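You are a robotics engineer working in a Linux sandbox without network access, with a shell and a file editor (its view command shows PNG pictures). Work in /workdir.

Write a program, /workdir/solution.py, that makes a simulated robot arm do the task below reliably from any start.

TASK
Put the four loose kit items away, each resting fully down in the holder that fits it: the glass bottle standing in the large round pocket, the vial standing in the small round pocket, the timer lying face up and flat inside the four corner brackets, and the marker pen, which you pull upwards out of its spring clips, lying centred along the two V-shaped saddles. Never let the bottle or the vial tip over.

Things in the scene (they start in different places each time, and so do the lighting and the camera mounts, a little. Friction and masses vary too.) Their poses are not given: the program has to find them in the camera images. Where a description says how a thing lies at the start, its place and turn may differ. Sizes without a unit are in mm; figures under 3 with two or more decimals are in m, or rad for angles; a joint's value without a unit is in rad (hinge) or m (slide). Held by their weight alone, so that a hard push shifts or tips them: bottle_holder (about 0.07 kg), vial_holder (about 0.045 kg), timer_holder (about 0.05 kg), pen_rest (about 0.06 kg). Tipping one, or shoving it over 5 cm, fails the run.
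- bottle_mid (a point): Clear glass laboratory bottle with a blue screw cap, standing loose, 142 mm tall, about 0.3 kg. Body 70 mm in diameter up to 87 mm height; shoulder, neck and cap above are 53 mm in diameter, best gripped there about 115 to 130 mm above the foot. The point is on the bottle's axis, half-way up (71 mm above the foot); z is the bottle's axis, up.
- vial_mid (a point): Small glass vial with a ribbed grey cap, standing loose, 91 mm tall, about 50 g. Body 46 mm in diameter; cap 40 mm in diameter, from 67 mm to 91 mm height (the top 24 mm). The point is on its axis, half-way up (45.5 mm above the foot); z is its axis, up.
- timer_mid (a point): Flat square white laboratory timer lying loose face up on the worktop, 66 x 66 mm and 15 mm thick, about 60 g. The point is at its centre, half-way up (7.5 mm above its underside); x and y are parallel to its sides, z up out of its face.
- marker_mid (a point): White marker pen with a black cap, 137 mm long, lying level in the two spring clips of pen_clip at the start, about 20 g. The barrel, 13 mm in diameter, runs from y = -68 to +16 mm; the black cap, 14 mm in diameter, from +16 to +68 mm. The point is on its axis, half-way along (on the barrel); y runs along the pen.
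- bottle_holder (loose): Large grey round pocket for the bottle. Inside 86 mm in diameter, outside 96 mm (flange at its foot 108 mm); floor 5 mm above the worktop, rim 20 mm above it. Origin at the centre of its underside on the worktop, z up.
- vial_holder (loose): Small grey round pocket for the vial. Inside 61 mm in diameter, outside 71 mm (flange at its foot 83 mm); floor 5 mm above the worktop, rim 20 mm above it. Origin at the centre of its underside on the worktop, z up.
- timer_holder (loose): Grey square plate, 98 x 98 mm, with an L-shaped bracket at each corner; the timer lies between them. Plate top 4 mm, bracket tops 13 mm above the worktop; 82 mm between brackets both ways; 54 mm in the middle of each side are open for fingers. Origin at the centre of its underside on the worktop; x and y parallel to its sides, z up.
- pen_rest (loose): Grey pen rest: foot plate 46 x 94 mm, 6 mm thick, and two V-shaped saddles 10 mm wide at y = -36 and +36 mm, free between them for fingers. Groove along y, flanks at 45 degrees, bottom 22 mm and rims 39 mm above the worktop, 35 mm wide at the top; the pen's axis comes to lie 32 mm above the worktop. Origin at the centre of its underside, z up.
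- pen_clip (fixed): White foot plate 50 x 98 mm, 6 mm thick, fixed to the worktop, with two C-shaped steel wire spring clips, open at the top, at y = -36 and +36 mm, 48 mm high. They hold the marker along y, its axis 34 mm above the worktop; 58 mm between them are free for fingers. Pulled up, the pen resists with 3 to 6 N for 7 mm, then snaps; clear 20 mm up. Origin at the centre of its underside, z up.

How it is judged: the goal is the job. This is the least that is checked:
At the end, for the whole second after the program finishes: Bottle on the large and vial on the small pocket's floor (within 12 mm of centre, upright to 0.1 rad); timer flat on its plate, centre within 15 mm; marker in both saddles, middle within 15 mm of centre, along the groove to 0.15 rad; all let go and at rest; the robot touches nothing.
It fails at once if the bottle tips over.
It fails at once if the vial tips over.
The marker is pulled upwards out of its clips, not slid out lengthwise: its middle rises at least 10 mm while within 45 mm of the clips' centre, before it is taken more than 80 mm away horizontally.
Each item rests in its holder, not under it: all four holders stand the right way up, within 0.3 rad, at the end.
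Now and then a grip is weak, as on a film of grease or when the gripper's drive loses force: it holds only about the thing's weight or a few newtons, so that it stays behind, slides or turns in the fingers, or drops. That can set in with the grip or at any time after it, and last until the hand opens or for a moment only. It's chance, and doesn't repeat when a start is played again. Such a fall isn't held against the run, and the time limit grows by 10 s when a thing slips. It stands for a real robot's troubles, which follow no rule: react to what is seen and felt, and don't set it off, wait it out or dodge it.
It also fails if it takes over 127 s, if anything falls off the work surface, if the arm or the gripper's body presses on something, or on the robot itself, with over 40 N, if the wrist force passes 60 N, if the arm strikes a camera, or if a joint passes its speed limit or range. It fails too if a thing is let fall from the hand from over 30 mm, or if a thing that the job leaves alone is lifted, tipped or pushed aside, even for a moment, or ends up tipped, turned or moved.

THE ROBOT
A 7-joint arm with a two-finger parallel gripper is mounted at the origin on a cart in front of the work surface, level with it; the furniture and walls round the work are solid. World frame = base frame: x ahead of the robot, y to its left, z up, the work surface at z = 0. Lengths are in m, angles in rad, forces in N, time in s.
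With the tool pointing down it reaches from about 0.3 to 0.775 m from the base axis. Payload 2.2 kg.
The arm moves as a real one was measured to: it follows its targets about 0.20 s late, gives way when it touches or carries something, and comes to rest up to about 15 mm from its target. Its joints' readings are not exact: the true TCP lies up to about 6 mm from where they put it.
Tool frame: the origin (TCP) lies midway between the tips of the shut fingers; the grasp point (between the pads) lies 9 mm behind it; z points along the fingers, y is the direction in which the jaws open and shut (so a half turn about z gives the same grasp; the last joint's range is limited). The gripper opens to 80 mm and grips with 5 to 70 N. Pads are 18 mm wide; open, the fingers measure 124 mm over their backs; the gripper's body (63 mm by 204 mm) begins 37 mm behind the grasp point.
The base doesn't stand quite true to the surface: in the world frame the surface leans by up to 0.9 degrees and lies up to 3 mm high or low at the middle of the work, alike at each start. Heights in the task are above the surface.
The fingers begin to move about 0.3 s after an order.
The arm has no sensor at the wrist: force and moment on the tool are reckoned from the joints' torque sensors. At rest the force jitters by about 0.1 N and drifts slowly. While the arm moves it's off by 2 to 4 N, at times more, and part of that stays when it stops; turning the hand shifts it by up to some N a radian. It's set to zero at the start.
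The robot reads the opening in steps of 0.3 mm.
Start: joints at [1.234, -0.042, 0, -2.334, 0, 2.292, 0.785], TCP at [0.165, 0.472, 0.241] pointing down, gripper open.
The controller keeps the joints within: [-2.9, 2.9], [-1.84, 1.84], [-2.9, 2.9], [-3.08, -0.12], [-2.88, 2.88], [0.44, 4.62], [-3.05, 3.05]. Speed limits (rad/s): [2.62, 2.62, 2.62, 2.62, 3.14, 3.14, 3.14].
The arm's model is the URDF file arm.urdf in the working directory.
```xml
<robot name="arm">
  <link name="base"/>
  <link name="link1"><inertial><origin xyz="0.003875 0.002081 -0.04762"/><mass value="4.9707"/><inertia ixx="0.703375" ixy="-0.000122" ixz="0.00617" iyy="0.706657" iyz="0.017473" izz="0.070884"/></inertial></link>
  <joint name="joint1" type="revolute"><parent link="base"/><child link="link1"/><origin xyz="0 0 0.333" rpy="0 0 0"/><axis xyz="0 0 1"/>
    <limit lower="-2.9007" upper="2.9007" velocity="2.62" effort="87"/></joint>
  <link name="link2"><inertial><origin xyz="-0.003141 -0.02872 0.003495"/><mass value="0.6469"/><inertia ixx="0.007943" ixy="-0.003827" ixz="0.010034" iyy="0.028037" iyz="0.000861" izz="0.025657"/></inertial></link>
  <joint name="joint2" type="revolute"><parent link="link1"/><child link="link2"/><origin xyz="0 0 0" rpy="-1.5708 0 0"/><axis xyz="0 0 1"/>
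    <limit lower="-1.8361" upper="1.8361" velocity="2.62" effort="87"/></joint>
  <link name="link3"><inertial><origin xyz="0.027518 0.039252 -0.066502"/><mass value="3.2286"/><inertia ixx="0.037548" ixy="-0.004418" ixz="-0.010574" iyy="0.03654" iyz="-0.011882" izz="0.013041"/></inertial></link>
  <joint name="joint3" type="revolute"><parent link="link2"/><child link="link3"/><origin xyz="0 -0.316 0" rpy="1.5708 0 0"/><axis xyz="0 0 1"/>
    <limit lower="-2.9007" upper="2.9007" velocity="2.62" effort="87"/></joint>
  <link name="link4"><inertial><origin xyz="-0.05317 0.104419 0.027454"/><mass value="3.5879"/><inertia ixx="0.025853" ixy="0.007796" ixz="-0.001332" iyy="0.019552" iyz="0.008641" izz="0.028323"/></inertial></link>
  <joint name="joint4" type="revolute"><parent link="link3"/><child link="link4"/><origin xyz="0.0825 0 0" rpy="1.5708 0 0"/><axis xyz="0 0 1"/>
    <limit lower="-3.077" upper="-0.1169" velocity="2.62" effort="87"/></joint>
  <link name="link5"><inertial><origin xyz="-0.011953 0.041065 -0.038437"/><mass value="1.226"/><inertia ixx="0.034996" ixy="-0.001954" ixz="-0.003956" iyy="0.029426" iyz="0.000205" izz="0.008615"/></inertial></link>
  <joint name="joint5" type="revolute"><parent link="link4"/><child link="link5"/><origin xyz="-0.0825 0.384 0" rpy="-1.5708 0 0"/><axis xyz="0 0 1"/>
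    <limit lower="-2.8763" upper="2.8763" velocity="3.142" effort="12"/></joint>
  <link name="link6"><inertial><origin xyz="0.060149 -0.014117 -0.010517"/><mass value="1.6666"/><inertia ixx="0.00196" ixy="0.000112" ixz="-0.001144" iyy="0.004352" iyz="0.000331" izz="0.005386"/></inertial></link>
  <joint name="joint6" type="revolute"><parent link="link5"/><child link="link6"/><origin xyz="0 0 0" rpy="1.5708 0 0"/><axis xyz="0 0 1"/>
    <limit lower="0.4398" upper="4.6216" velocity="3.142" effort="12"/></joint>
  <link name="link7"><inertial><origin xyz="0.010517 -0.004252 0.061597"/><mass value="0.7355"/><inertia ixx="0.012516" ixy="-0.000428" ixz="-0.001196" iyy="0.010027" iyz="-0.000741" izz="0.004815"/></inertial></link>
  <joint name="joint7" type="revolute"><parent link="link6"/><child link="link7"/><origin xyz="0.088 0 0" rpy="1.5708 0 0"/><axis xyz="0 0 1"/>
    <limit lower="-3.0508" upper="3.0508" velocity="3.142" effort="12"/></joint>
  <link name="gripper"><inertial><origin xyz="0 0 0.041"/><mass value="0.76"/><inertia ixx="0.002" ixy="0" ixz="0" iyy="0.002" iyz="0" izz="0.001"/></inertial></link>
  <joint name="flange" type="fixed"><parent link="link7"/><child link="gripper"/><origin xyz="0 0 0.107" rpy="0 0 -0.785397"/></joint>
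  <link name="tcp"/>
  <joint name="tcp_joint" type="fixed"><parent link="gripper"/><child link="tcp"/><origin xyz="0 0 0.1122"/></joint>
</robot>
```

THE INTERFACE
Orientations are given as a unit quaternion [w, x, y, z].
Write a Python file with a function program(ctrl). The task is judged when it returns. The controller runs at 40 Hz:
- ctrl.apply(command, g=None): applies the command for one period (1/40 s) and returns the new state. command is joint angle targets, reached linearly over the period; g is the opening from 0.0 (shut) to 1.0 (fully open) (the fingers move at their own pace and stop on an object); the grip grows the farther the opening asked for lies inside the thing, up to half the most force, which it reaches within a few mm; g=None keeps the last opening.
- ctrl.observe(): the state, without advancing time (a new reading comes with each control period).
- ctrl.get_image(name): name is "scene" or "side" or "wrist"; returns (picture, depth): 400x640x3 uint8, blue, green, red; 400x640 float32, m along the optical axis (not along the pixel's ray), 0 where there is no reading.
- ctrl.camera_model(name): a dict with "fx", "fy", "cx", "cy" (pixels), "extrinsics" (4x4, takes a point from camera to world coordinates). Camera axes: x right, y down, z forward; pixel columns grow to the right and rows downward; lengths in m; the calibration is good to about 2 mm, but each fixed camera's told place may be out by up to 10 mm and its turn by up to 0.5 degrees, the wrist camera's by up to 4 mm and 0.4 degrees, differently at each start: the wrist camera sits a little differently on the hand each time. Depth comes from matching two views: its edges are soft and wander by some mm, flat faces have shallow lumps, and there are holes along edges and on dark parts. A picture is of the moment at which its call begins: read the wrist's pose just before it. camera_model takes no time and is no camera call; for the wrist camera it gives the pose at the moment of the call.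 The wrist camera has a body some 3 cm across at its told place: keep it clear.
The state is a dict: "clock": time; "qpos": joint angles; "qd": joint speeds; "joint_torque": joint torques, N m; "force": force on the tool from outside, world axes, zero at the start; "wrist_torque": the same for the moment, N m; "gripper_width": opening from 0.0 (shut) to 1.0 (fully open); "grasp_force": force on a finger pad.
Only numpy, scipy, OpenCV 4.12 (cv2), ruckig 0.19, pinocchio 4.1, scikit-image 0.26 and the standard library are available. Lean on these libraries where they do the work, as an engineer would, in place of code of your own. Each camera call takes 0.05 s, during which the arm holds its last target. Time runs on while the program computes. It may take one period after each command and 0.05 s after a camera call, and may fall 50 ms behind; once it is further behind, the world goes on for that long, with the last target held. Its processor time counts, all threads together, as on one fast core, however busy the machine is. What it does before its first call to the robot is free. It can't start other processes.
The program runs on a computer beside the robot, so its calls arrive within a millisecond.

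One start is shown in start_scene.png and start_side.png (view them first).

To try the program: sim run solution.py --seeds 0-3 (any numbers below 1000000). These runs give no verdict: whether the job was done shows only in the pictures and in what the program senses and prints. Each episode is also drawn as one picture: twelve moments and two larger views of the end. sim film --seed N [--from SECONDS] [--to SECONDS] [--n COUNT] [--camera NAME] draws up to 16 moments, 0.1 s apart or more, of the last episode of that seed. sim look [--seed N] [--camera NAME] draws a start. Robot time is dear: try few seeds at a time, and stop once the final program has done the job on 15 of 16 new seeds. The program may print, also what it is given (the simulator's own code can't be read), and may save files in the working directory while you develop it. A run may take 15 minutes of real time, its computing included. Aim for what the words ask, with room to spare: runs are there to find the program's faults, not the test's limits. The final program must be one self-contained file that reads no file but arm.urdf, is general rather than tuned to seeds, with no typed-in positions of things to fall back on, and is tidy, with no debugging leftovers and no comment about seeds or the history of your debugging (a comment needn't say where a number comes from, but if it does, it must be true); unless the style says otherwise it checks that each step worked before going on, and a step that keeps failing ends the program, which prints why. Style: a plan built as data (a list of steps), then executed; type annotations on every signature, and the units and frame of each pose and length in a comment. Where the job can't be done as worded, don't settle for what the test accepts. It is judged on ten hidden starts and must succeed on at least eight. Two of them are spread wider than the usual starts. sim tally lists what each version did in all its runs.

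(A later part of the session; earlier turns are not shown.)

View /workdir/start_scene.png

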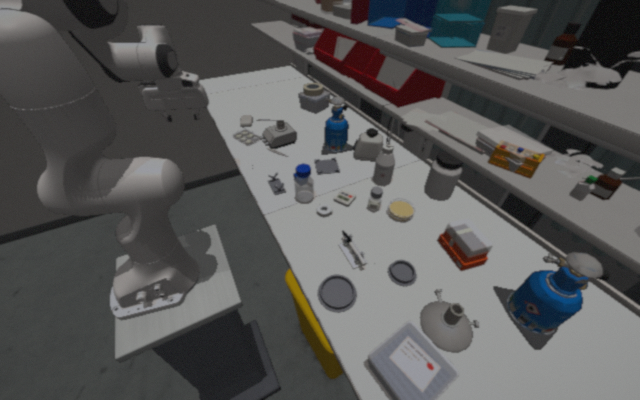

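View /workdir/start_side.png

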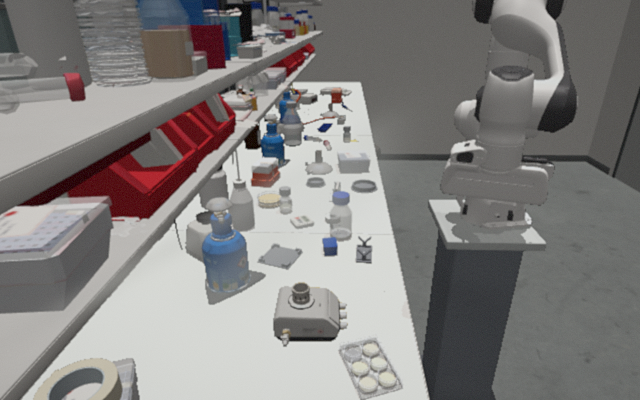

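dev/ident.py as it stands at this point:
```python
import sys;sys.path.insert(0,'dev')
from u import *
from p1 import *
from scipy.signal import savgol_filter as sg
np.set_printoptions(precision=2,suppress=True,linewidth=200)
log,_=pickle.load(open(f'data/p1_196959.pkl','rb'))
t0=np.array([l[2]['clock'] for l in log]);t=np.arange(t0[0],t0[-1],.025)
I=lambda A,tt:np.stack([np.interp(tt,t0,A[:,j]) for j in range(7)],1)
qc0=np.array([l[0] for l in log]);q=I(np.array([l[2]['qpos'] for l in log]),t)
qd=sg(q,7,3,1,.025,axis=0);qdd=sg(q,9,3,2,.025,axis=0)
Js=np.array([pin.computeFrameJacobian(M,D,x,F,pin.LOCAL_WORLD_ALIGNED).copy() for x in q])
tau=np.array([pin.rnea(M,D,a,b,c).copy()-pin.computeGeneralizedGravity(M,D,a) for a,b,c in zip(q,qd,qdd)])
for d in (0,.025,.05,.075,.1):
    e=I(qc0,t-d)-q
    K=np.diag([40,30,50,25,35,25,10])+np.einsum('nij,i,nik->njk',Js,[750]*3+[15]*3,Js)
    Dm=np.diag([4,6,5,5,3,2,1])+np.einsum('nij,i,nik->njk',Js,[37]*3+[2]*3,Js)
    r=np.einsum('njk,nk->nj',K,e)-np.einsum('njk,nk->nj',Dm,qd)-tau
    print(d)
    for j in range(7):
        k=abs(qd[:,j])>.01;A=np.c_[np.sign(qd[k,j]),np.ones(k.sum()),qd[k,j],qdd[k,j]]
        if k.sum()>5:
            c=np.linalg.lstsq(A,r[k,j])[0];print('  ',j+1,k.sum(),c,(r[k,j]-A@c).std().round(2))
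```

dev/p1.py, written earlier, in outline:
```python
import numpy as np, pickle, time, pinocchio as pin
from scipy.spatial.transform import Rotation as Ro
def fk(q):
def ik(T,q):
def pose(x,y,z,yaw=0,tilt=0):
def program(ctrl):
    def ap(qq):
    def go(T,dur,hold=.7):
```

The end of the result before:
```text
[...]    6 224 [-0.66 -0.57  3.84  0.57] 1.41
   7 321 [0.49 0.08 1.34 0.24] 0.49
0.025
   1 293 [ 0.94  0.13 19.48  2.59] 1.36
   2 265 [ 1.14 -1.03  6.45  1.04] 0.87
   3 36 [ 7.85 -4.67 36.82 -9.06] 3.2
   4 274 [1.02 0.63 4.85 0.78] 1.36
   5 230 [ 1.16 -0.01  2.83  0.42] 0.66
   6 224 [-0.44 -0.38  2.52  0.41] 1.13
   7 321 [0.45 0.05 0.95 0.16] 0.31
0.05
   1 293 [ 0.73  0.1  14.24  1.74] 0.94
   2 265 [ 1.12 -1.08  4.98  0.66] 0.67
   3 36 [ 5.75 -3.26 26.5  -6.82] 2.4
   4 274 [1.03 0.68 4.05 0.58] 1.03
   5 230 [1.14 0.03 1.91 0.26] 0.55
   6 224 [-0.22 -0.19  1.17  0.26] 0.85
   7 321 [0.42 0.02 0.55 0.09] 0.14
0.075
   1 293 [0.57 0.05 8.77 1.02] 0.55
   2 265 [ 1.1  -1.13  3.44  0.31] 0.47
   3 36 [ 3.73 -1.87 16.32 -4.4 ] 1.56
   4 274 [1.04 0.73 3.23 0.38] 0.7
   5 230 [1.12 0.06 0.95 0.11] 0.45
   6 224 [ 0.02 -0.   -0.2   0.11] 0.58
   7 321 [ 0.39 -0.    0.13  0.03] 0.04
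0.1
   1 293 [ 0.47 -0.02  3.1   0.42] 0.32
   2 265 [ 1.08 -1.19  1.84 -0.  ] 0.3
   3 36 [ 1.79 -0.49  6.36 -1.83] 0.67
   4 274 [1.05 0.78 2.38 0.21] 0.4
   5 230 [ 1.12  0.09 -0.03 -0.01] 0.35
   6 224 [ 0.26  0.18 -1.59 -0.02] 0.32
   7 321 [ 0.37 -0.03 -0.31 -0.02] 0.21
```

```bash
cd /workdir; cat >> dev/ident.py <<'E'
print('free fit')
for d in (.05,.06,.07,.08,.09,.1):
    e=I(qc0,t-d)-q
    Jt=Js[:,:3];Jr=Js[:,3:];g=lambda J,x:np.einsum('nij,nik,nk->nj',J,J,x)
    rows=[];b=[];jj=[]
    for j in range(7):
        k=abs(qd[:,j])>.015
        A=np.zeros((k.sum(),4+28))
        A[:,0]=g(Jt,e)[k,j];A[:,1]=g(Jr,e)[k,j];A[:,2]=-g(Jt,qd)[k,j];A[:,3]=-g(Jr,qd)[k,j]
        A[:,4+j]=-qd[k,j];A[:,11+j]=-np.sign(qd[k,j]);A[:,18+j]=-1;A[:,25+j]=-qdd[k,j]
        rows.append(A);b.append(tau[k,j]-[40,30,50,25,35,25,10][j]*e[k,j]);jj+=[j]*k.sum()
    A=np.vstack(rows);b=np.concatenate(b);c=np.linalg.lstsq(A,b)[0];r=b-A@c;jj=np.array(jj)
    print(d,r.std().round(3),c[:4],'\n D',c[4:11],'\n f',c[11:18],'\n b',c[18:25],'\n arm',c[25:],np.array([r[jj==j].std() for j in range(7)]))
E
python3 dev/ident.py | sed -n '/free/,$p'
```

```text
free fit
0.05 0.075 [211.73   9.08  25.59   1.4 ] 
 D [4.76 6.79 5.38 5.81 4.28 2.7  1.41] 
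 f [ 0.48  0.82 -0.18  0.61  1.18  0.66  0.35] 
 b [-0.09 -0.55  0.38  0.26  0.2   0.13  0.01] 
 arm [-0.02  0.01  1.39  0.25  0.11  0.03  0.07] [0.12 0.07 0.06 0.07 0.08 0.03 0.02]
0.06 0.076 [229.15   9.75  25.74   1.4 ] 
 D [4.4  6.6  5.27 5.64 3.94 2.42 1.32] 
 f [ 0.46  0.84 -0.21  0.61  1.17  0.66  0.35] 
 b [-0.08 -0.57  0.4   0.28  0.2   0.14  0.01] 
 arm [-0.08 -0.05  1.38  0.21  0.07 -0.    0.05] [0.13 0.07 0.06 0.07 0.07 0.03 0.02]
0.07 0.079 [244.23  10.1   25.33   1.34] 
 D [4.04 6.4  5.12 5.46 3.61 2.14 1.23] 
 f [ 0.43  0.85 -0.25  0.62  1.16  0.66  0.35] 
 b [-0.06 -0.59  0.44  0.3   0.2   0.15  0.01] 
 arm [-0.16 -0.12  1.36  0.17  0.03 -0.03  0.03] [0.14 0.06 0.06 0.07 0.08 0.04 0.03]
0.08 0.085 [253.74   9.86  24.08   1.2 ] 
 D [3.68 6.18 4.94 5.25 3.28 1.89 1.14] 
 f [ 0.4   0.84 -0.3   0.63  1.15  0.65  0.35] 
 b [-0.05 -0.61  0.46  0.31  0.2   0.15  0.01] 
 arm [-0.26 -0.2   1.36  0.12 -0.   -0.06  0.02] [0.15 0.07 0.07 0.07 0.08 0.04 0.04]
0.09 0.092 [256.25   8.96  22.     0.99] 
 D [3.34 5.94 4.75 5.02 2.95 1.65 1.05] 
 f [ 0.37  0.82 -0.36  0.64  1.14  0.63  0.34] 
 b [-0.05 -0.6   0.49  0.31  0.21  0.15  0.01] 
 arm [-0.35 -0.28  1.35  0.07 -0.04 -0.08 -0.  ] [0.16 0.07 0.08 0.07 0.08 0.05 0.06]
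0.1 0.101 [250.03   7.37  19.15   0.72] 
 D [3.02 5.66 4.51 4.76 2.63 1.45 0.97] 
 f [ 0.35  0.79 -0.42  0.66  1.12  0.59  0.32] 
 b [-0.05 -0.59  0.5   0.3   0.21  0.14  0.02] 
 arm [-0.47 -0.37  1.36  0.01 -0.07 -0.1  -0.02] [0.18 0.08 0.1  0.08 0.08 0.06 0.07]
```

```bash
cd /workdir; cat > dev/plant.py <<'E'
"""offline stand-in for the arm, fitted to the probe"""
import numpy as np, pinocchio as pin
M=pin.buildModelFromUrdf('/workdir/arm.urdf');D=M.createData();F=M.getFrameId('tcp')
class Plant:
    def __init__(s,kt=280,kr=11,fs=1.,delay=.06):
        s.q=np.array([1.234,-.042,0,-2.334,0,2.292,.785]);s.v=np.zeros(7);s.t=0;s.h=[(-1,s.q.copy()),(0,s.q.copy())]
        s.kx=np.array([kt]*3+[kr]*3);s.f=fs*np.array([.47,.85,.6,.62,1.17,.66,.35]);s.b=np.array([-.08,-.57,0,.28,.2,.14,0]);s.d=delay;s.load=0;s.fr=np.zeros(7)
    def observe(s):return dict(clock=s.t,qpos=s.q+np.random.randn(7)*2e-5,qd=s.v+np.random.randn(7)*2e-3,force=np.zeros(3),gripper_width=1.,grasp_force=0.)
    def apply(s,c,g=None):
        s.h=s.h[-8:]+[(s.t+.025,np.array(c))];T=[h[0] for h in s.h];Q=np.array([h[1] for h in s.h]);dt=.005
        for i in range(5):
            s.t+=dt;qc=np.array([np.interp(s.t-s.d,T,Q[:,j]) for j in range(7)])
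            J=pin.computeFrameJacobian(M,D,s.q,F,pin.LOCAL_WORLD_ALIGNED)
            K=np.diag([40,30,50,25,35,25,10])+J.T@(s.kx[:,None]*J);Dm=np.diag([4.3,6.5,5.3,5.5,3.7,2.3,1.25])+J.T@np.diag([28]*3+[1.4]*3)@J
            Mm=pin.crba(M,D,s.q).copy();Mm=np.triu(Mm)+np.triu(Mm,1).T+np.diag([.05,.05,.1,.15,.07,.03,.05])
            Ai=np.linalg.inv(Mm+dt*Dm);v=Ai@(Mm@s.v+dt*(K@(qc-s.q)-s.b-J[2]*s.load))+dt*Ai@s.fr
            for it in range(6):
                for j in range(7):
                    n=np.clip(s.fr[j]-v[j]/(dt*Ai[j,j]),-s.f[j],s.f[j]);v+=dt*Ai[:,j]*(n-s.fr[j]);s.fr[j]=n
            s.v=v;s.q=s.q+dt*v
        return s.observe()
E
cat > dev/tune.py <<'E'
import sys;sys.path.insert(0,'dev')
from plant import *
from p1 import fk,ik,pose
import pickle
np.set_printoptions(precision=1,suppress=True,linewidth=200)
log,_=pickle.load(open('data/p1_196959.pkl','rb'));p=Plant();E=[]
for qc,g,s in log:
    while p.t<s['clock']-.03:p.apply(p.h[-1][1])
    E.append(p.apply(qc)['qpos']-s['qpos'])
print('replay rms mrad',np.sqrt((np.array(E)**2).mean(0))*1e3)
FR=np.array([.45,.85,.5,.6,1.15,.65,.35]);B=np.array([-.08,-.57,0,.28,.2,.14,0])
def test(p,share,e0,ki,lead,lag):
    q=p.q.copy();hist=[q]*10;I=np.zeros(6);out=[];qf=q.copy()
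    def step(qr,qd,qdd):
        nonlocal I,qf
        hist.append(qr);s=p.observe();qf=qf+(hist[-4]-qf)*min(1,.025/lag);e=qf-s['qpos']
        J=pin.computeFrameJacobian(M,D,qr,F,pin.LOCAL_WORLD_ALIGNED)
        K=np.diag([40,30,50,25,35,25,10])+J.T@np.diag([280]*3+[11]*3)@J
        tau=B+share*FR*np.clip(qd/.02+e/e0,-1,1)+pin.crba(M,D,qr)@qdd*.8
        I+=ki*.025*np.clip(J@e,-np.r_[[.004]*3,[.01]*3],np.r_[[.004]*3,[.01]*3])
        p.apply(qr+lead*qd+np.linalg.solve(K,tau)+np.linalg.pinv(J)@I)
        return np.linalg.norm(fk(p.q)[:3,3]-fk(qf)[:3,3])
    for T,dur,load in [(pose(.43,.3,.27,0,.45),1.5,0),(pose(.5,-.1,.15,.5),1.6,0),(pose(.503,-.097,.15,.55),.3,0),(pose(.503,-.097,.01,.55),1,0),(pose(.503,-.097,.05,.55),.6,3),(pose(.65,.2,.05,-.5),2,3),(pose(.65,.2,.01,-.5),.8,3),(pose(.65,.2,.15,-.5),.8,0),(pose(.36,-.2,.15,1.5),1.6,0)]:
        q1=ik(T,q);n=int(dur*40);p.load=load;mx=0
        for i in range(1,n+1):
            t=i/n;d=q1-q;mx=max(mx,step(q+d*(10*t**3-15*t**4+6*t**5),d*30*t*t*(1-t)**2/dur,d*60*t*(1-t)*(1-2*t)/dur**2))
        q=q1;r=[mx*1e3]
        for i in range(41):
            step(q,q*0,q*0)
            if i in(10,20,40):C=fk(p.q);r+=[np.linalg.norm(C[:3,3]-T[:3,3])*1e3,np.linalg.norm(pin.log3(C[:3,:3].T@T[:3,:3]))*1e3]
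        out.append(r+[abs(p.v).max()*1e3])
    return np.array(out)
for a in [(0,.004,3,0,.13),(.85,.004,2,.11,.025),(.85,.002,2,.11,.025),(.95,.002,2,.11,.025),(.85,.004,3.5,.11,.025),(.85,.002,3.5,.11,.025),(.85,.002,3,.08,.05),(.85,.002,3,.13,.025)]:
    for p in (Plant(),Plant(400,15,1.1,.075),Plant(220,9,.85,.05)):
        o=test(p,*a);print(a,o.mean(0),o.max(0))
E
python3 dev/tune.py
```

```text
replay rms mrad [6.9 2.8 7.  2.6 3.4 1.4 6.9]
(0, 0.004, 3, 0, 0.13) [11.9  5.9 13.7  5.3 10.3  4.1  8.5 26.2] [21.7 10.6 31.2  9.9 31.7  7.4 28.6 72.3]
(0, 0.004, 3, 0, 0.13) [10.2  5.5 11.9  5.8 11.9  3.6  8.2 40.7] [20.6 10.5 37.2 10.5 37.4  6.1 28.4 95.2]
(0, 0.004, 3, 0, 0.13) [13.   6.9 14.5  5.8 11.3  4.1  8.1 24.6] [21.8 10.8 24.9  9.3 28.   7.6 29.2 59. ]
(0.85, 0.004, 2, 0.11, 0.025) [ 9.3  3.4  9.9  2.8  7.7  1.4  4.3 12.1] [20.1  6.6 32.5  6.5 28.   2.6 16.6 45.5]
(0.85, 0.004, 2, 0.11, 0.025) [10.   3.3  9.5  2.6  6.9  1.   5.  11.9] [21.3  7.7 35.3  7.  31.8  1.6 19.8 43.3]
(0.85, 0.004, 2, 0.11, 0.025) [ 8.9  4.6 10.5  3.4  7.5  1.8  3.6  9.6] [18.5 10.5 27.3  6.7 22.6  3.3 11.1 36.9]
(0.85, 0.002, 2, 0.11, 0.025) [9.3 3.1 8.5 2.6 7.1 1.7 3.3 9.6] [19.8  6.9 29.6  6.7 25.8  3.1 15.1 47.4]
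(0.85, 0.002, 2, 0.11, 0.025) [10.   2.9  8.6  2.4  6.2  1.2  3.7  9.3] [21.3  7.1 30.9  6.7 27.6  2.6 15.8 45.9]
(0.85, 0.002, 2, 0.11, 0.025) [8.9 4.2 9.7 3.1 7.  2.  3.3 9.3] [18.2 10.3 23.6  6.7 21.7  3.3 10.8 36.9]
(0.95, 0.002, 2, 0.11, 0.025) [9.  3.1 7.9 2.4 5.7 1.5 3.  8.7] [19.5  7.  27.2  6.4 23.3  2.7 12.7 44.4]
(0.95, 0.002, 2, 0.11, 0.025) [ 9.9  2.9  6.6  2.3  4.5  1.   2.3 10.4] [21.   7.2 24.5  6.3 20.7  2.3  7.7 36.6]
(0.95, 0.002, 2, 0.11, 0.025) [8.6 4.  9.2 2.8 6.3 1.6 2.8 7.4] [18.   9.7 22.1  6.1 18.3  3.   7.4 35.6]
(0.85, 0.004, 3.5, 0.11, 0.025) [ 9.9  4.1 10.2  2.6  6.7  1.   3.1  9.1] [21.  10.1 39.   6.8 31.3  1.9 12.  37.9]
(0.85, 0.004, 3.5, 0.11, 0.025) [10.   3.8  7.7  1.9  5.8  0.8  2.9  6.8] [21.1 10.4 39.1  5.8 30.7  2.   9.7 37.1]
(0.85, 0.004, 3.5, 0.11, 0.025) [ 9.6  4.9 10.9  2.9  6.4  1.3  2.9 10.2] [20.5 11.1 31.6  7.3 23.4  3.   4.6 40.4]
(0.85, 0.002, 3.5, 0.11, 0.025) [ 9.4  3.8  9.4  2.5  5.9  1.1  2.4 14.3] [21.2  9.3 36.5  6.6 29.2  2.   9.3 38.9]
(0.85, 0.002, 3.5, 0.11, 0.025) [10.1  3.4  6.6  2.   4.7  0.8  2.   7.2] [20.8  9.8 32.6  6.  25.3  2.   4.7 33.6]
(0.85, 0.002, 3.5, 0.11, 0.025) [ 9.1  4.5 10.4  3.   6.2  1.5  3.2 12.6] [19.5 11.2 31.6  7.3 25.5  2.7  7.  44.6]
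(0.85, 0.002, 3, 0.08, 0.05) [ 8.6  3.9  9.   3.1  7.3  1.6  4.8 17.4] [18.4  8.6 27.5  8.  27.7  2.4 20.2 60.6]
(0.85, 0.002, 3, 0.08, 0.05) [ 8.5  3.2  8.1  2.6  6.6  1.1  3.5 14.3] [18.2  9.5 30.7  7.9 28.3  2.2 17.3 48.3]
(0.85, 0.002, 3, 0.08, 0.05) [ 8.8  4.8 10.   3.6  7.   1.8  4.3 12.1] [17.3 11.3 20.   8.3 20.1  3.4 11.5 53.1]
(0.85, 0.002, 3, 0.13, 0.025) [11.6  3.9  4.2  2.9  3.8  0.9  2.3  4. ] [26.3  8.  11.   5.9 10.4  1.3  6.4 13.1]
(0.85, 0.002, 3, 0.13, 0.025) [13.5  4.6  6.9  2.3  3.4  0.7  1.8  4.4] [28.7  8.4 18.7  5.6 14.7  1.1  4.8 13.8]
(0.85, 0.002, 3, 0.13, 0.025) [11.   3.8  5.   2.3  2.4  1.   1.8  5. ] [24.8  7.   9.2  5.   5.9  2.   3.6 18.9]
```

```bash
cd /workdir; python3 - <<'E'
s=open('dev/tune.py').read()
s=s.replace("def test(p,share,e0,ki,lead,lag):","def test(p,share,e0,ki,kp,gate,lag=.025):")
s=s.replace("qf=qf+(hist[-4]-qf)*min(1,.025/lag)","qf=(hist[-4]+hist[-5])/2")
s=s.replace("+pin.crba(M,D,qr)@qdd*.8","+(pin.crba(M,D,qr)+np.diag([.05,.05,.1,.15,.07,.03,.05]))@qdd+(np.diag([4.3,6.5,5.3,5.5,3.7,2.3,1.25])+J.T@np.diag([28]*3+[1.4]*3)@J)@qd-J[2]*0+J[2]*p.load*.8")
s=s.replace("I+=ki*","I+=ki/(1+(np.linalg.norm(hist[-5]-hist[-6])*40/gate)**2)*")
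s=s.replace("qr+lead*qd+","qr+kp*e+")
i=s.index("for a in [");j=s.index("\n",i)
s=s[:i]+"for a in [(.9,.002,2,0,.2),(.9,.002,2,.5,.2),(.9,.002,3,.5,.2),(.9,.002,3,1,.2),(.9,.001,3,.5,.2),(1,.002,3,.5,.2),(.9,.002,4,.7,.05)]:"+s[j:]
open('dev/tune.py','w').write(s)
E
python3 dev/tune.py
```

```text
replay rms mrad [6.9 2.8 7.  2.6 3.4 1.4 6.9]
(0.9, 0.002, 2, 0, 0.2) [9.5 0.8 3.5 0.6 2.2 0.4 1.6 0.1] [20.3  2.1 10.2  1.1  5.6  0.7  2.1  0.8]
(0.9, 0.002, 2, 0, 0.2) [13.3  0.9  3.1  0.7  2.5  0.6  1.9  1.1] [26.3  2.3  5.2  1.2  3.5  0.9  2.7  5. ]
(0.9, 0.002, 2, 0, 0.2) [7.2 1.2 3.7 0.7 2.5 0.5 2.  0.3] [15.6  4.5 10.4  1.4  6.   0.9  3.9  1.3]
(0.9, 0.002, 2, 0.5, 0.2) [8.8 0.7 2.3 0.6 1.8 0.5 1.5 0.9] [19.   1.3  7.5  1.   5.1  0.7  2.6  3.1]
(0.9, 0.002, 2, 0.5, 0.2) [11.7  0.7  2.4  0.6  2.   0.5  1.8  0.6] [22.   1.4  3.8  1.4  3.3  1.   2.7  2.2]
(0.9, 0.002, 2, 0.5, 0.2) [7.2 0.9 2.5 0.5 1.8 0.4 1.6 0.3] [15.7  3.3  4.9  0.9  3.3  0.8  2.7  1. ]
(0.9, 0.002, 3, 0.5, 0.2) [8.4 0.7 1.9 0.6 1.3 0.5 1.1 0.9] [18.2  1.1  5.2  0.8  2.1  0.7  1.5  2.8]
(0.9, 0.002, 3, 0.5, 0.2) [11.7  0.8  2.2  0.6  1.6  0.5  1.4  0.3] [22.3  1.5  4.5  1.3  3.   0.8  2.2  1.8]
(0.9, 0.002, 3, 0.5, 0.2) [7.1 0.9 2.3 0.5 1.7 0.4 1.5 0.6] [15.6  2.9  4.8  1.   2.7  0.8  2.6  1.7]
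(0.9, 0.002, 3, 1, 0.2) [8.3 0.5 1.9 0.5 1.6 0.4 1.3 0.5] [17.8  0.8  5.1  0.8  3.3  0.7  1.9  1.2]
(0.9, 0.002, 3, 1, 0.2) [10.7  1.3  2.   0.9  2.2  0.4  1.1  9.2] [19.9  2.8  3.1  1.8  4.   1.   1.7 49.7]
(0.9, 0.002, 3, 1, 0.2) [7.  0.5 1.6 0.5 1.5 0.3 1.1 0.4] [15.   1.5  3.   1.1  2.5  0.5  1.6  1.6]
(0.9, 0.001, 3, 0.5, 0.2) [8.7 0.4 1.7 0.3 1.2 0.3 1.  0.4] [19.   0.9  4.3  0.5  2.3  0.4  2.1  1.4]
(0.9, 0.001, 3, 0.5, 0.2) [11.6  0.8  2.2  0.5  0.9  0.3  0.7  0.1] [22.2  1.6  4.9  0.9  1.6  1.   1.2  0.6]
(0.9, 0.001, 3, 0.5, 0.2) [7.3 0.6 1.4 0.4 0.9 0.3 0.8 0.1] [15.3  3.1  4.   1.1  2.   0.5  1.5  0.7]
(1, 0.002, 3, 0.5, 0.2) [8.7 0.6 1.5 0.5 1.2 0.4 1.  0.4] [18.2  0.9  4.5  0.7  2.1  0.6  1.4  2.7]
(1, 0.002, 3, 0.5, 0.2) [12.   0.8  1.8  0.6  1.3  0.5  1.4  0.9] [22.3  2.1  3.4  1.3  2.2  1.4  2.8  5.1]
(1, 0.002, 3, 0.5, 0.2) [7.3 0.8 2.  0.6 1.6 0.4 1.4 0.9] [15.7  2.9  4.1  0.8  2.2  0.7  2.   3.2]
(0.9, 0.002, 4, 0.7, 0.05) [8.2 0.8 2.4 0.6 1.4 0.5 1.3 1.2] [17.8  1.4  5.8  0.8  2.3  0.6  1.6  3.2]
(0.9, 0.002, 4, 0.7, 0.05) [11.3  0.9  2.3  0.4  1.6  0.6  1.4  2.5] [21.5  2.2  4.4  0.6  3.1  1.8  2.9 10.8]
(0.9, 0.002, 4, 0.7, 0.05) [7.1 0.8 2.1 0.7 1.7 0.4 1.2 0.6] [15.6  2.   4.9  1.4  2.5  0.7  2.5  1.8]
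```

```bash
cd /workdir; cat > dev/part1.py <<'E'
"""Put a bottle, a vial, a timer and a marker pen away in their holders.

The wrist camera surveys the bench and the parts are found in its height map. A plan (a list of
steps) is then built and executed. Every step checks its result; after a failed step the item is
set down, found again and taken up anew, and a step that keeps failing ends the program.

Units: m, rad, s, N. A pose is a 4x4 matrix that takes points of the named frame to the world
(robot base) frame, unless its comment names another. Tool frame: origin at the fingertips (TCP),
z along the fingers, y across the jaws; the wrist camera sits on its +x side.
"""
from __future__ import annotations

import itertools
from dataclasses import dataclass, field
from functools import cached_property
from typing import Any, Callable, Iterable, Sequence

import cv2
import numpy as np
import pinocchio as pin
import ruckig
from scipy import ndimage
from scipy.interpolate import CubicSpline
from scipy.optimize import least_squares
from scipy.spatial.transform import Rotation

Array = np.ndarray
MM = 1e-3  # m


class StepFailed(Exception):
    """A step did not have the result it should have had."""


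# ---------------------------------------------------------------------------------- geometry

def frame(x: float = 0, y: float = 0, z: float = 0, turn: Sequence[float] = (0, 0, 0)) -> Array:
    """Pose from a position (m) and a rotation vector (rad), both in the parent frame."""
    pose = np.eye(4)
    pose[:3, :3] = pin.exp3(np.asarray(turn, float))
    pose[:3, 3] = x, y, z
    return pose


def spin(angle: float) -> Array:
    """Pose turned about the parent's z axis (rad)."""
    return frame(turn=(0, 0, angle))


def raised(pose: Array, height: float) -> Array:
    """The pose moved along the world's z axis (m)."""
    return frame(z=height) @ pose


def to_parent(pose: Array, points: Array) -> Array:
    """Points (m) of the pose's own frame, in its parent frame."""
    return points @ pose[:3, :3].T + pose[:3, 3]


def to_local(pose: Array, points: Array) -> Array:
    """Points (m) of the pose's parent frame, in its own frame."""
    return (points - pose[:3, 3]) @ pose[:3, :3]


def angle_between(a: Array, b: Array) -> float:
    """Angle (rad) between two unit vectors."""
    return float(np.arccos(np.clip(a @ b, -1, 1)))


def lattice(*axes: Array) -> Array:
    """All combinations of the axes' values, one per row."""
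    return np.stack(np.meshgrid(*axes, indexing="ij"), -1).reshape(-1, len(axes))


# ------------------------------------------------------------------------------------ shapes

@dataclass(frozen=True, eq=False)
class Solid:
    """A box, or a tube about its own z axis."""
    pose: Array  # of its centre, in the shape's frame
    half: Array  # m; box: half sizes in x, y, z; tube: half wall thickness, half length
    radius: float | None = None  # m, of the middle of the tube's wall; None for a box

    def distance(self, points: Array) -> Array:
        """Signed distance (m) of points given in the shape's frame."""
        x, y, z = to_local(self.pose, points).T
        axes = (x, y, z) if self.radius is None else (np.hypot(x, y) - self.radius, z)
        beyond = np.abs(axes) - self.half[:, None]
        return np.sqrt((np.maximum(beyond, 0) ** 2).sum(0)) + np.minimum(beyond.max(0), 0)


def box(centre: Sequence[float], size: Sequence[float], turn: Sequence[float] = (0, 0, 0)) -> Solid:
    """Box by its centre and size in mm and its rotation vector in rad, in the shape's frame."""
    return Solid(frame(*np.multiply(centre, MM), turn), np.multiply(size, MM / 2))


def tube(outer: float, start: float, end: float, inner: float = 0, along_y: bool = False) -> Solid:
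    """Tube or rod on the shape's z (or y) axis; diameters and the ends' coordinates in mm."""
    middle = (start + end) / 2 * MM
    pose = frame(y=middle, turn=(np.pi / 2, 0, 0)) if along_y else frame(z=middle)
    wall, radius = ((outer - inner) / 4, (outer + inner) / 4) if inner else (outer / 2, 0)
    return Solid(pose, np.array([wall, (end - start) / 2]) * MM, radius * MM)


@dataclass(frozen=True, eq=False)
class Shape:
    """A union of solids that looks the same after each of `symmetry` equal turns about z."""
    name: str
    solids: tuple[Solid, ...]
    symmetry: int  # 0: round
    rest: float = 0.0  # m, its origin above the worktop when it lies on it

    def distance(self, points: Array) -> Array:
        """Signed distance (m) of points given in the shape's frame."""
        return np.min([solid.distance(points) for solid in self.solids], 0)

    @cached_property
    def top(self) -> Array:
        """Points (m, shape's frame) 1.5 mm apart on the surface that is seen from above."""
        span = np.arange(-72, 72.1, 1.5) * MM
        points = lattice(span, span, np.array([0.1]))
        for _ in range(80):
            points[:, 2] -= self.distance(points)
            points = points[points[:, 2] > -self.rest - 2 * MM]
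        return points[self.distance(points) < 0.2 * MM]

    @cached_property
    def radius(self) -> float:
        """Its farthest point from its z axis (m)."""
        return float(np.hypot(*self.top[:, :2].T).max())


SIGNS = (-1, 1)
SUNK = 20  # mm that the holders' feet are continued into the worktop, so that its points bound them
BOTTLE = Shape("bottle", (tube(70, -71, 16), tube(53, 16, 71)), 0, 71 * MM)
VIAL = Shape("vial", (tube(46, -45.5, 21.5), tube(40, 21.5, 45.5)), 0, 45.5 * MM)
TIMER = Shape("timer", (box((0, 0, 0), (66, 66, 15)),), 4, 7.5 * MM)
MARKER = Shape("marker", (tube(13.5, -68, 68, along_y=True),), 2, 7 * MM)


def pocket(name: str, inner: float, outer: float, flange: float) -> Shape:
    """Round pocket by its diameters in mm."""
    return Shape(name, (tube(outer, -SUNK, 20, inner), tube(outer, -SUNK, 5), tube(flange, -SUNK, 3)), 0)


def plate(x: float, y: float, top: float) -> Solid:
    """Foot plate by its sizes in mm."""
    return box((0, 0, (top - SUNK) / 2), (x, y, top + SUNK))


BOTTLE_HOLDER = pocket("bottle holder", 86, 96, 108)
VIAL_HOLDER = pocket("vial holder", 61, 71, 83)
TIMER_HOLDER = Shape("timer holder", (
    plate(98, 98, 4),
    *(box((43.5 * a, 36.5 * b, 6.5), (5, 19, 13)) for a in SIGNS for b in SIGNS),
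    *(box((36.5 * a, 43.5 * b, 6.5), (19, 5, 13)) for a in SIGNS for b in SIGNS)), 4)
PEN_REST = Shape("pen rest", (
    plate(46, 94, 6),
    *(box((0, 36 * b, 11), (10, 10, 22)) for b in SIGNS),
    *(box((10 * a, 36 * b, 29), (25, 10, 4), (0, -a * np.pi / 4, 0)) for a in SIGNS for b in SIGNS)), 2)
CLIP_HEIGHT = 34 * MM  # m, the marker's axis above the worktop while it is in its clips
LOADED_CLIP = Shape("pen clip", (
    plate(50, 98, 6),
    Solid(frame(z=CLIP_HEIGHT) @ MARKER.solids[0].pose, MARKER.solids[0].half, 0.0),
    *(box((0, 36 * b, 24), (20, 10, 36)) for b in SIGNS)), 2)
OPEN_PADS = Shape("finger pads", tuple(box((0, 45 * b, -9.2), (17.5, 10, 18.4)) for b in SIGNS), 2)  # tool frame


# -------------------------------------------------------------------------------- perception

ON_WORKTOP = (0, 1, 5)  # the freedoms of a fit: 0-2 shift along, 3-5 turn about the shape's x, y, z
ANY_WAY = (0, 1, 2, 3, 4, 5)


def fit_shape(shape: Shape, guess: Array, points: Array, freedoms: Sequence[int],
              ground: Array | None = None) -> Array:
    """Pose near `guess` that lays the shape's surface on the points (m); all in one frame.

    If `ground` (a pose with z = 0 in the worktop) is given, points may lie on the worktop instead.
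    """
    lever = np.array([1, 1, 1, 20, 20, 20])[list(freedoms)]  # rad per m of a turning parameter

    def moved(pose: Array, step: Array) -> Array:
        twist = np.zeros(6)
        twist[list(freedoms)] = step * lever * MM
        return pose @ frame(*twist[:3], twist[3:])

    def misfit(step: Array, pose: Array, near: Array, height: Array) -> Array:
        off = np.minimum(shape.distance(to_local(moved(pose, step), near)), height)
        return np.r_[off / MM, 0.2 * step]

    pose = guess
    points = points[np.abs(points - guess[:3, 3]).max(1) < 0.09]
    points = points[::len(points) // 12000 + 1]
    for band, scale in ((12 * MM, 3.0), (4 * MM, 1.0)):
        near = points[shape.distance(to_local(pose, points)) < band]
        near = near[::len(near) // 1500 + 1]
        if len(near) < 30:
            break
        height = np.full(len(near), np.inf) if ground is None else to_local(ground, near)[:, 2]
        result = least_squares(misfit, np.zeros(len(lever)), args=(pose, near, height), loss="cauchy",
                               f_scale=scale, max_nfev=12, ftol=1e-4, x_scale=5.0)
        pose = moved(pose, result.x)
    return pose


@dataclass(eq=False)
class View:
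    """One depth picture."""
    depth: Array  # m along the optical axis, 0 where there is no reading
    lens: Array  # fx, fy, cx, cy in pixels
    camera: Array  # pose of the camera
    tool: Array  # pose of the tool at that moment

    @cached_property
    def points(self) -> Array:
        """The readings (m, world frame), without those smeared across an edge."""
        fx, fy, cx, cy = self.lens
        depth = cv2.medianBlur(self.depth, 3)
        window = np.ones((3, 3), np.uint8)
        nearest, farthest = cv2.erode(depth, window), cv2.dilate(depth, window)
        rows, cols = np.nonzero((nearest > 0) & (farthest - nearest < 0.03 * nearest) & (depth < 2))
        rays = np.c_[(cols - cx) / fx, (rows - cy) / fy, np.ones(len(rows))]
        return to_parent(self.camera, rays * depth[rows, cols, None])

    @cached_property
    def bench_points(self) -> Array:
        """The readings (m, world frame) that lie beyond the fingertips."""
        return self.points[to_local(self.tool, self.points)[:, 2] > 8 * MM]

    @cached_property
    def ground(self) -> Array:
        """Pose of the worktop as this picture shows it: z = 0 in it, x and y as the world's."""
        points = self.points[::15]
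        points = points[(np.abs(points[:, 2]) < 0.025) & (points[:, 0] > BENCH[0][0])]
        if len(points) < 300:
            raise StepFailed("the worktop is not in view")
        terms = np.c_[points[:, :2], np.ones(len(points))]
        inliers = np.ones(len(points), bool)
        for band in np.array([8, 4, 3, 2, 1.5, 1.5, 1.5]) * MM:
            plane = np.linalg.lstsq(terms[inliers], points[inliers, 2])[0]
            inliers = np.abs(terms @ plane - points[:, 2]) < band
        return frame(z=plane[2], turn=(plane[1], -plane[0], 0))

    def pixels(self, points: Array) -> tuple[Array, Array, Array]:
        """Row, column and depth (m) of those points (m, world frame) that fall in the picture."""
        fx, fy, cx, cy = self.lens
        x, y, z = to_local(self.camera, points).T
        rows, cols = np.rint(y / z * fy + cy).astype(int), np.rint(x / z * fx + cx).astype(int)
        inside = (z > 0) & (rows >= 0) & (rows < self.depth.shape[0]) & (cols >= 0) & (cols < self.depth.shape[1])
        return rows[inside], cols[inside], z[inside]

    def support(self, shape: Shape, pose: Array) -> float:
        """Share of the shape's top that is seen where the pose puts it, of all that isn't hidden."""
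        rows, cols, expected = self.pixels(to_parent(pose, shape.top))
        seen = self.depth[rows, cols]
        behind = (seen - expected)[seen > 0]
        agree, absent = (np.abs(behind) < 3 * MM).sum(), (behind >= 3 * MM).sum()
        return float(agree / max(agree + absent, 0.3 * len(shape.top)))

    def fit_standing(self, shape: Shape, guess: Array) -> Array:
        """Pose near `guess` of a shape that rests on the worktop."""
        x, y, _ = to_local(self.ground, guess[:3, 3])
        start = self.ground @ frame(x, y, shape.rest, (0, 0, np.arctan2(guess[1, 0], guess[0, 0])))
        freedoms = ON_WORKTOP if shape.symmetry else ON_WORKTOP[:2]
        return fit_shape(shape, start, self.points, freedoms, self.ground)


BENCH = ((0.28, 0.88), (-0.66, 0.66))  # m, world x and y range that is mapped
CELL = 3 * MM
GRID = tuple(round((high - low) / CELL) for low, high in BENCH)
CORNER = np.array([BENCH[0][0], BENCH[1][0]])  # m, world x and y of the map's first corner


def cells(points: Array) -> tuple[Array, Array]:
    """Map indices of points (m, world frame); those outside go to the map's border."""
    index = np.floor((points[..., :2] - CORNER) / CELL).astype(int)
    return index[..., 0].clip(0, GRID[0] - 1), index[..., 1].clip(0, GRID[1] - 1)


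def height_map(points: Array) -> Array:
    """Greatest z (m) of the points in each cell; NaN where there are none, and on the border."""
    heights = np.full(GRID, -np.inf, np.float32)
    np.maximum.at(heights, cells(points), points[:, 2].astype(np.float32))
    heights[[0, -1]] = heights[:, [0, -1]] = -np.inf
    return np.where(heights > -0.02, heights, np.nan)


def fuse(views: Sequence[View]) -> Array:
    """Height (m) above the worktop of each cell: the median over the views that see it."""
    maps = np.sort([height_map(to_local(view.ground, view.bench_points)) for view in views], 0)
    middle = np.isfinite(maps).sum(0) // 2
    return np.take_along_axis(maps, middle[None], 0)[0]


def disc(radius: float) -> Array:
    """Round structuring element for the map, radius in m."""
    size = 2 * round(radius / CELL) + 1
    return cv2.getStructuringElement(cv2.MORPH_ELLIPSE, (size, size))


def templates(shape: Shape) -> list[tuple[float, Array, Array]]:
    """Turn (rad), height map (m) and mask of the shape with a rim of bare worktop, for each turn."""
    turns = np.arange(0, 2 * np.pi / shape.symmetry - 1e-6, np.radians(7.5)) if shape.symmetry else [0.0]
    half = int(shape.radius / CELL) + 5
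    result = []
    for turn in turns:
        points = to_parent(frame(z=shape.rest) @ spin(turn), shape.top)
        heights = np.zeros((2 * half + 1,) * 2, np.float32)
        np.maximum.at(heights, tuple(np.rint(points[:, :2] / CELL).astype(int).T + half), points[:, 2])
        result.append((turn, heights, cv2.dilate((heights > 0).astype(np.float32), disc(9 * MM))))
    return result


def match(heights: Array, shape_templates: list[tuple[float, Array, Array]]) -> tuple[float, Array]:
    """Misfit (0: perfect, 1: bare worktop) and pose on the plane z = 0 of the best match in the map."""
    tallest = shape_templates[0][1].max()
    seen = np.isfinite(heights).astype(np.float32)
    flat = np.nan_to_num(heights).clip(0, tallest + 10 * MM)
    best = (np.inf, np.eye(4))
    for turn, template, mask in shape_templates:
        energy = (template ** 2).sum()
        squares, products, covered = (cv2.matchTemplate(image, kernel, cv2.TM_CCORR) for image, kernel in
                                      ((flat ** 2, mask), (flat, template), (seen, template ** 2)))
        misfit = (squares - 2 * products + covered + 0.6 * (energy - covered)) / energy
        index = np.unravel_index(misfit.argmin(), misfit.shape)
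        if misfit[index] < best[0]:
            x, y = CORNER + (np.array(index) + len(template) / 2) * CELL
            best = (float(misfit[index]), frame(x, y, turn=(0, 0, turn)))
    return best
E
cat > dev/t1.py <<'E'
import sys,time;sys.path.insert(0,'dev')
from part1 import *
import pickle,cv2
from p1 import fk
np.set_printoptions(precision=1,suppress=True,linewidth=200)
S=[BOTTLE,VIAL,TIMER,LOADED_CLIP,BOTTLE_HOLDER,VIAL_HOLDER,TIMER_HOLDER,PEN_REST]
t=time.time();TT={s:templates(s) for s in S};print('templates',time.time()-t)
rows=[]
for f in (196959,173054,183864):
    log,vs=pickle.load(open(f'data/p1_{f}.pkl','rb'))
    V=[View(v[3],np.array([v[1][k] for k in('fx','fy','cx','cy')]),np.array(v[1]['extrinsics']),fk(v[4]['qpos'])) for v in vs]
    for v in (V[2],V[3],V[7]):print('pads',fit_shape(OPEN_PADS,np.eye(4),to_local(v.tool,v.points),(0,1,2))[:3,3]*1e3)
    t=time.time();H=fuse(V[3:6]);print('fuse',time.time()-t)
    im=cv2.applyColorMap(np.clip(np.nan_to_num(H)/.05*255+20,0,255).astype(np.uint8),cv2.COLORMAP_TURBO);im[np.isnan(H)]=0;rows.append(cv2.resize(im[::-1,::-1],None,fx=2.5,fy=2.5,interpolation=0))
    for s in S:
        t=time.time();c,p=match(H,TT[s]);dt=time.time()-t
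        H2=H.copy();i,j=cells(p[:3,3]);r=int(s.radius/CELL)+1;H2[max(i-r,0):i+r,j-r:j+r]=0
        print(s.name,'%.2f second %.2f  %.3fs'%(c,match(H2,TT[s])[0],dt),p[:2,3]*1e3)
        for k in (3,4,5,7,9):
            t=time.time();q=V[k].fit_standing(s,p);su=V[k].support(s,q)
            if su>.3:print('      ',k,(q[:2,3]-p[:2,3])*1e3,'%.1f sup %.2f %.3fs'%(np.degrees(np.arctan2(q[1,0],q[0,0])),su,time.time()-t))
cv2.imwrite('pics/a.png',np.vstack(rows))
E
OMP_NUM_THREADS=1 python3 dev/t1.py
```

View /workdir/pics/a.png

```text
templates 0.27748632431030273
pads [ 0.1 -2.7 -7.6]
pads [ 0.1 -2.8 -7.6]
pads [ 0.1 -2.7 -7.7]
fuse 0.188934326171875
bottle 0.12 second 0.35  0.004s [ 494.5 -277.5]
       4 [-1.7 -4.1] -0.0 sup 0.41 0.024s
       5 [ 2.  -6.7] 0.0 sup 0.87 0.024s
       7 [ 0.  -6.4] 0.0 sup 0.51 0.029s
vial 0.10 second 0.34  0.002s [566.5 301.5]
       3 [-1.6 -0.1] -0.0 sup 0.74 0.018s
       4 [ 1.4 -0.2] -0.0 sup 0.71 0.023s
timer 0.07 second 0.35  0.031s [443.5 355.5]
       3 [-2.8  2.3] 74.2 sup 0.83 0.028s
       4 [2.7 0.1] 75.2 sup 0.85 0.029s
       9 [-2. -3.] 75.6 sup 0.91 0.024s
pen clip 0.23 second 0.39  0.058s [632.5 121.5]
       3 [-5.6  7.4] -2.8 sup 0.78 0.051s
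       4 [-0.5  3.8] -2.1 sup 0.75 0.042s
       5 [2.6 1.1] -1.6 sup 0.79 0.038s
       7 [2.2 0.6] -2.1 sup 0.90 0.045s
       9 [-5.4  1.6] -2.7 sup 0.78 0.043s
bottle holder 0.24 second 0.57  0.004s [ 620.5 -202.5]
       4 [-1.1  0.2] -0.0 sup 0.92 0.030s
       5 [ 1.9 -3.1] 0.0 sup 0.92 0.031s
       7 [-1.5  0.4] 0.0 sup 0.89 0.035s
vial holder 0.21 second 0.57  0.004s [464.5 118.5]
       3 [-6.1  2. ] -0.0 sup 0.89 0.036s
       4 [-1.2 -2. ] -0.0 sup 0.90 0.037s
       5 [ 2.1 -3.3] 0.0 sup 0.90 0.031s
       7 [ 2.2 -3.1] 0.0 sup 0.90 0.029s
       9 [-5.7 -3.8] 0.0 sup 0.92 0.045s
timer holder 0.16 second 0.61  0.034s [575.5 -76.5]
       3 [-5.3  2.5] 26.9 sup 0.97 0.064s
       4 [-0.   0.4] 26.5 sup 0.97 0.071s
       5 [ 2.8 -1.8] 26.6 sup 0.97 0.064s
       7 [ 1.9 -2.5] 26.4 sup 0.99 0.079s
       9 [-5.7 -3.2] 26.8 sup 0.97 0.067s
pen rest 0.19 second 0.48  0.063s [ 428.5 -193.5]
       4 [-2.8  1.2] 171.5 sup 0.90 0.049s
       5 [ 0.3 -1.6] 171.2 sup 0.89 0.037s
       7 [-0.9 -1.3] 171.5 sup 0.90 0.042s
pads [-1.  -0.  -7.6]
pads [-1.1 -0.  -7.9]
pads [-1.   0.  -7.9]
fuse 0.12207174301147461
bottle 0.12 second 0.35  0.003s [ 512.5 -346.5]
       5 [-0.9 -2.3] 0.0 sup 0.83 0.026s
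vial 0.11 second 0.33  0.003s [500.5 328.5]
       3 [-1.2  4.2] -0.0 sup 0.65 0.031s
       4 [1.5 0.2] -0.0 sup 0.68 0.023s
timer 0.08 second 0.31  0.030s [ 371.5 -250.5]
       4 [-4.2  5. ] 6.4 sup 0.88 0.021s
       5 [-0.5 -0.7] 5.6 sup 0.84 0.023s
       7 [-1.5  1.2] 6.1 sup 0.87 0.021s
pen clip 0.23 second 0.38  0.053s [611.5 253.5]
       3 [-2.9  4.5] 12.4 sup 0.72 0.032s
       4 [ 3.5 -1. ] 12.3 sup 0.73 0.029s
       5 [ 8.3 -6.8] 12.0 sup 0.86 0.031s
       7 [ 6.3 -5.3] 13.5 sup 0.44 0.028s
       9 [ 2.3 -1.5] 12.2 sup 0.85 0.028s
bottle holder 0.29 second 0.54  0.002s [ 455.5 -157.5]
       4 [-3.1  3.4] -0.0 sup 0.92 0.022s
       5 [ 1.9 -1.5] 0.0 sup 0.91 0.027s
       7 [ 1.  -0.2] 0.0 sup 0.92 0.023s
vial holder 0.31 second 0.57  0.004s [413.5 400.5]
       3 [-6.3  5.3] -0.0 sup 0.91 0.038s
       4 [0.9 0.4] -0.0 sup 0.88 0.030s
timer holder 0.19 second 0.60  0.034s [ 623.5 -145.5]
       3 [-7.9  7.7] 14.8 sup 0.97 0.067s
       4 [-0.9  2.5] 14.4 sup 0.96 0.048s
       5 [ 3.6 -1.1] 14.7 sup 0.96 0.058s
       7 [ 2.3 -1.1] 13.9 sup 0.99 0.053s
       9 [-2.2  2.5] 15.2 sup 0.77 0.047s
pen rest 0.28 second 0.49  0.057s [401.5 247.5]
       3 [-2.6  2.3] 4.3 sup 0.90 0.072s
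       4 [ 3.5 -1. ] 5.9 sup 0.86 0.050s
       5 [ 8.3 -6. ] 5.8 sup 0.80 0.057s
       7 [ 7.5 -4.6] 5.3 sup 0.83 0.055s
       9 [ 2.5 -1.8] 5.2 sup 0.89 0.051s
pads [ 2.1  0.1 -8.5]
pads [ 2.2  0.2 -8.8]
pads [ 2.1  0.1 -8.7]
fuse 0.1255199909210205
bottle 0.11 second 0.35  0.004s [476.5 -97.5]
       4 [-3.3 -0.8] -0.0 sup 0.85 0.027s
       5 [-2.1 -3.3] -0.0 sup 0.82 0.033s
       7 [-0.4 -3.1] 0.0 sup 0.89 0.034s
vial 0.09 second 0.36  0.003s [512.5 343.5]
       3 [-2.   1.5] -0.0 sup 0.70 0.028s
       4 [1.3 1. ] -0.0 sup 0.70 0.027s
timer 0.06 second 0.37  0.033s [ 662.5 -208.5]
       4 [0.7 0.3] 31.3 sup 0.84 0.028s
       5 [ 3.8 -3.3] 31.1 sup 0.85 0.026s
       7 [ 4.8 -2.6] 30.3 sup 0.80 0.028s
pen clip 0.32 second 0.42  0.064s [395.5 292.5]
       3 [-5.  -3.2] 165.3 sup 0.84 0.040s
       4 [ 0.6 -6.2] 165.1 sup 0.85 0.036s
       7 [ 4.7 -9.5] 165.4 sup 0.86 0.043s
       9 [-2.2 -6. ] 165.1 sup 0.83 0.038s
bottle holder 0.36 second 0.54  0.003s [416.5 139.5]
       3 [-4.9  3.7] -0.0 sup 0.93 0.035s
       4 [-0.3  1.2] -0.0 sup 0.92 0.031s
       5 [ 3.8 -2.1] -0.0 sup 0.92 0.031s
       7 [ 4.  -1.8] 0.0 sup 0.92 0.031s
       9 [-2.6  1.6] 0.0 sup 0.93 0.039s
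vial holder 0.23 second 0.57  0.003s [578.5 -94.5]
       3 [-6.8  3. ] -0.0 sup 0.92 0.033s
       4 [-1.7  1. ] -0.0 sup 0.89 0.028s
       5 [ 2.2 -2.7] -0.0 sup 0.89 0.040s
       7 [ 2.  -2.3] 0.0 sup 0.93 0.035s
       9 [-4.6  0.3] 0.0 sup 0.88 0.030s
timer holder 0.21 second 0.62  0.034s [ 488.5 -220.5]
       4 [-2.2  3. ] 77.9 sup 0.93 0.051s
       5 [1. 0.] 79.0 sup 0.97 0.067s
       7 [-0.2  0.5] 78.2 sup 0.97 0.055s
pen rest 0.32 second 0.49  0.064s [623.5 142.5]
       3 [-5.9  2.1] 8.1 sup 0.89 0.042s
       4 [-0.3  0.5] 8.1 sup 0.89 0.040s
       5 [ 3.2 -3.1] 8.9 sup 0.88 0.044s
       7 [ 3.6 -3.4] 8.3 sup 0.93 0.042s
       9 [-3.2 -0.5] 8.0 sup 0.92 0.048s
```

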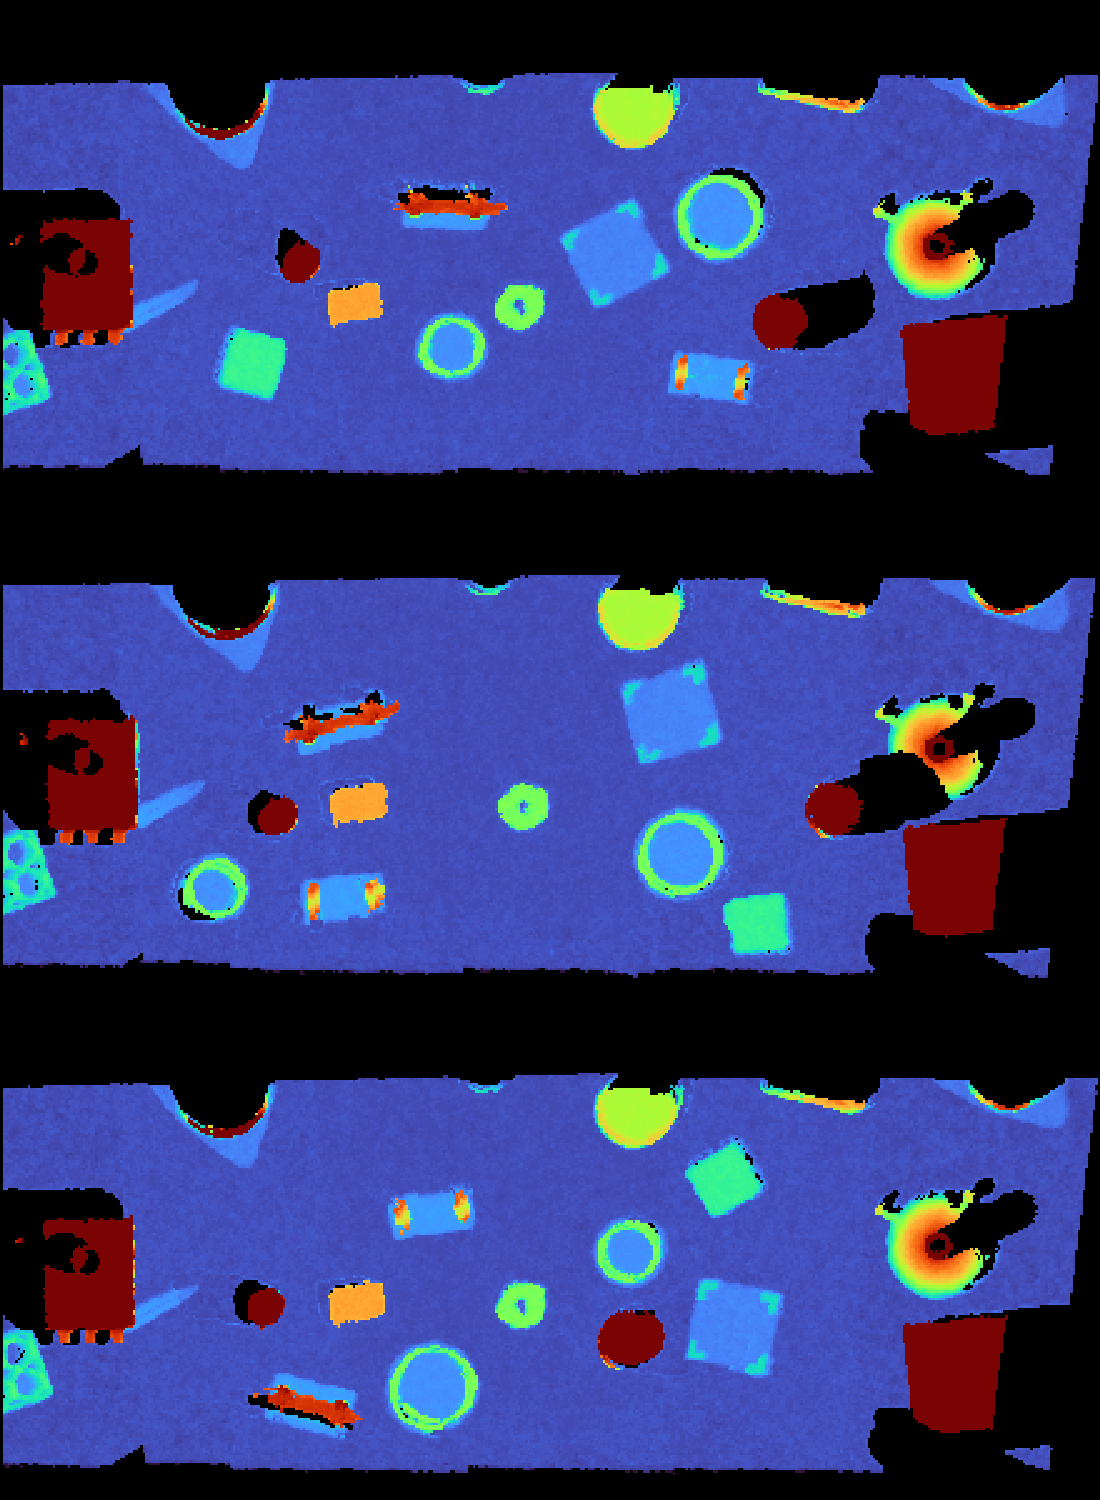

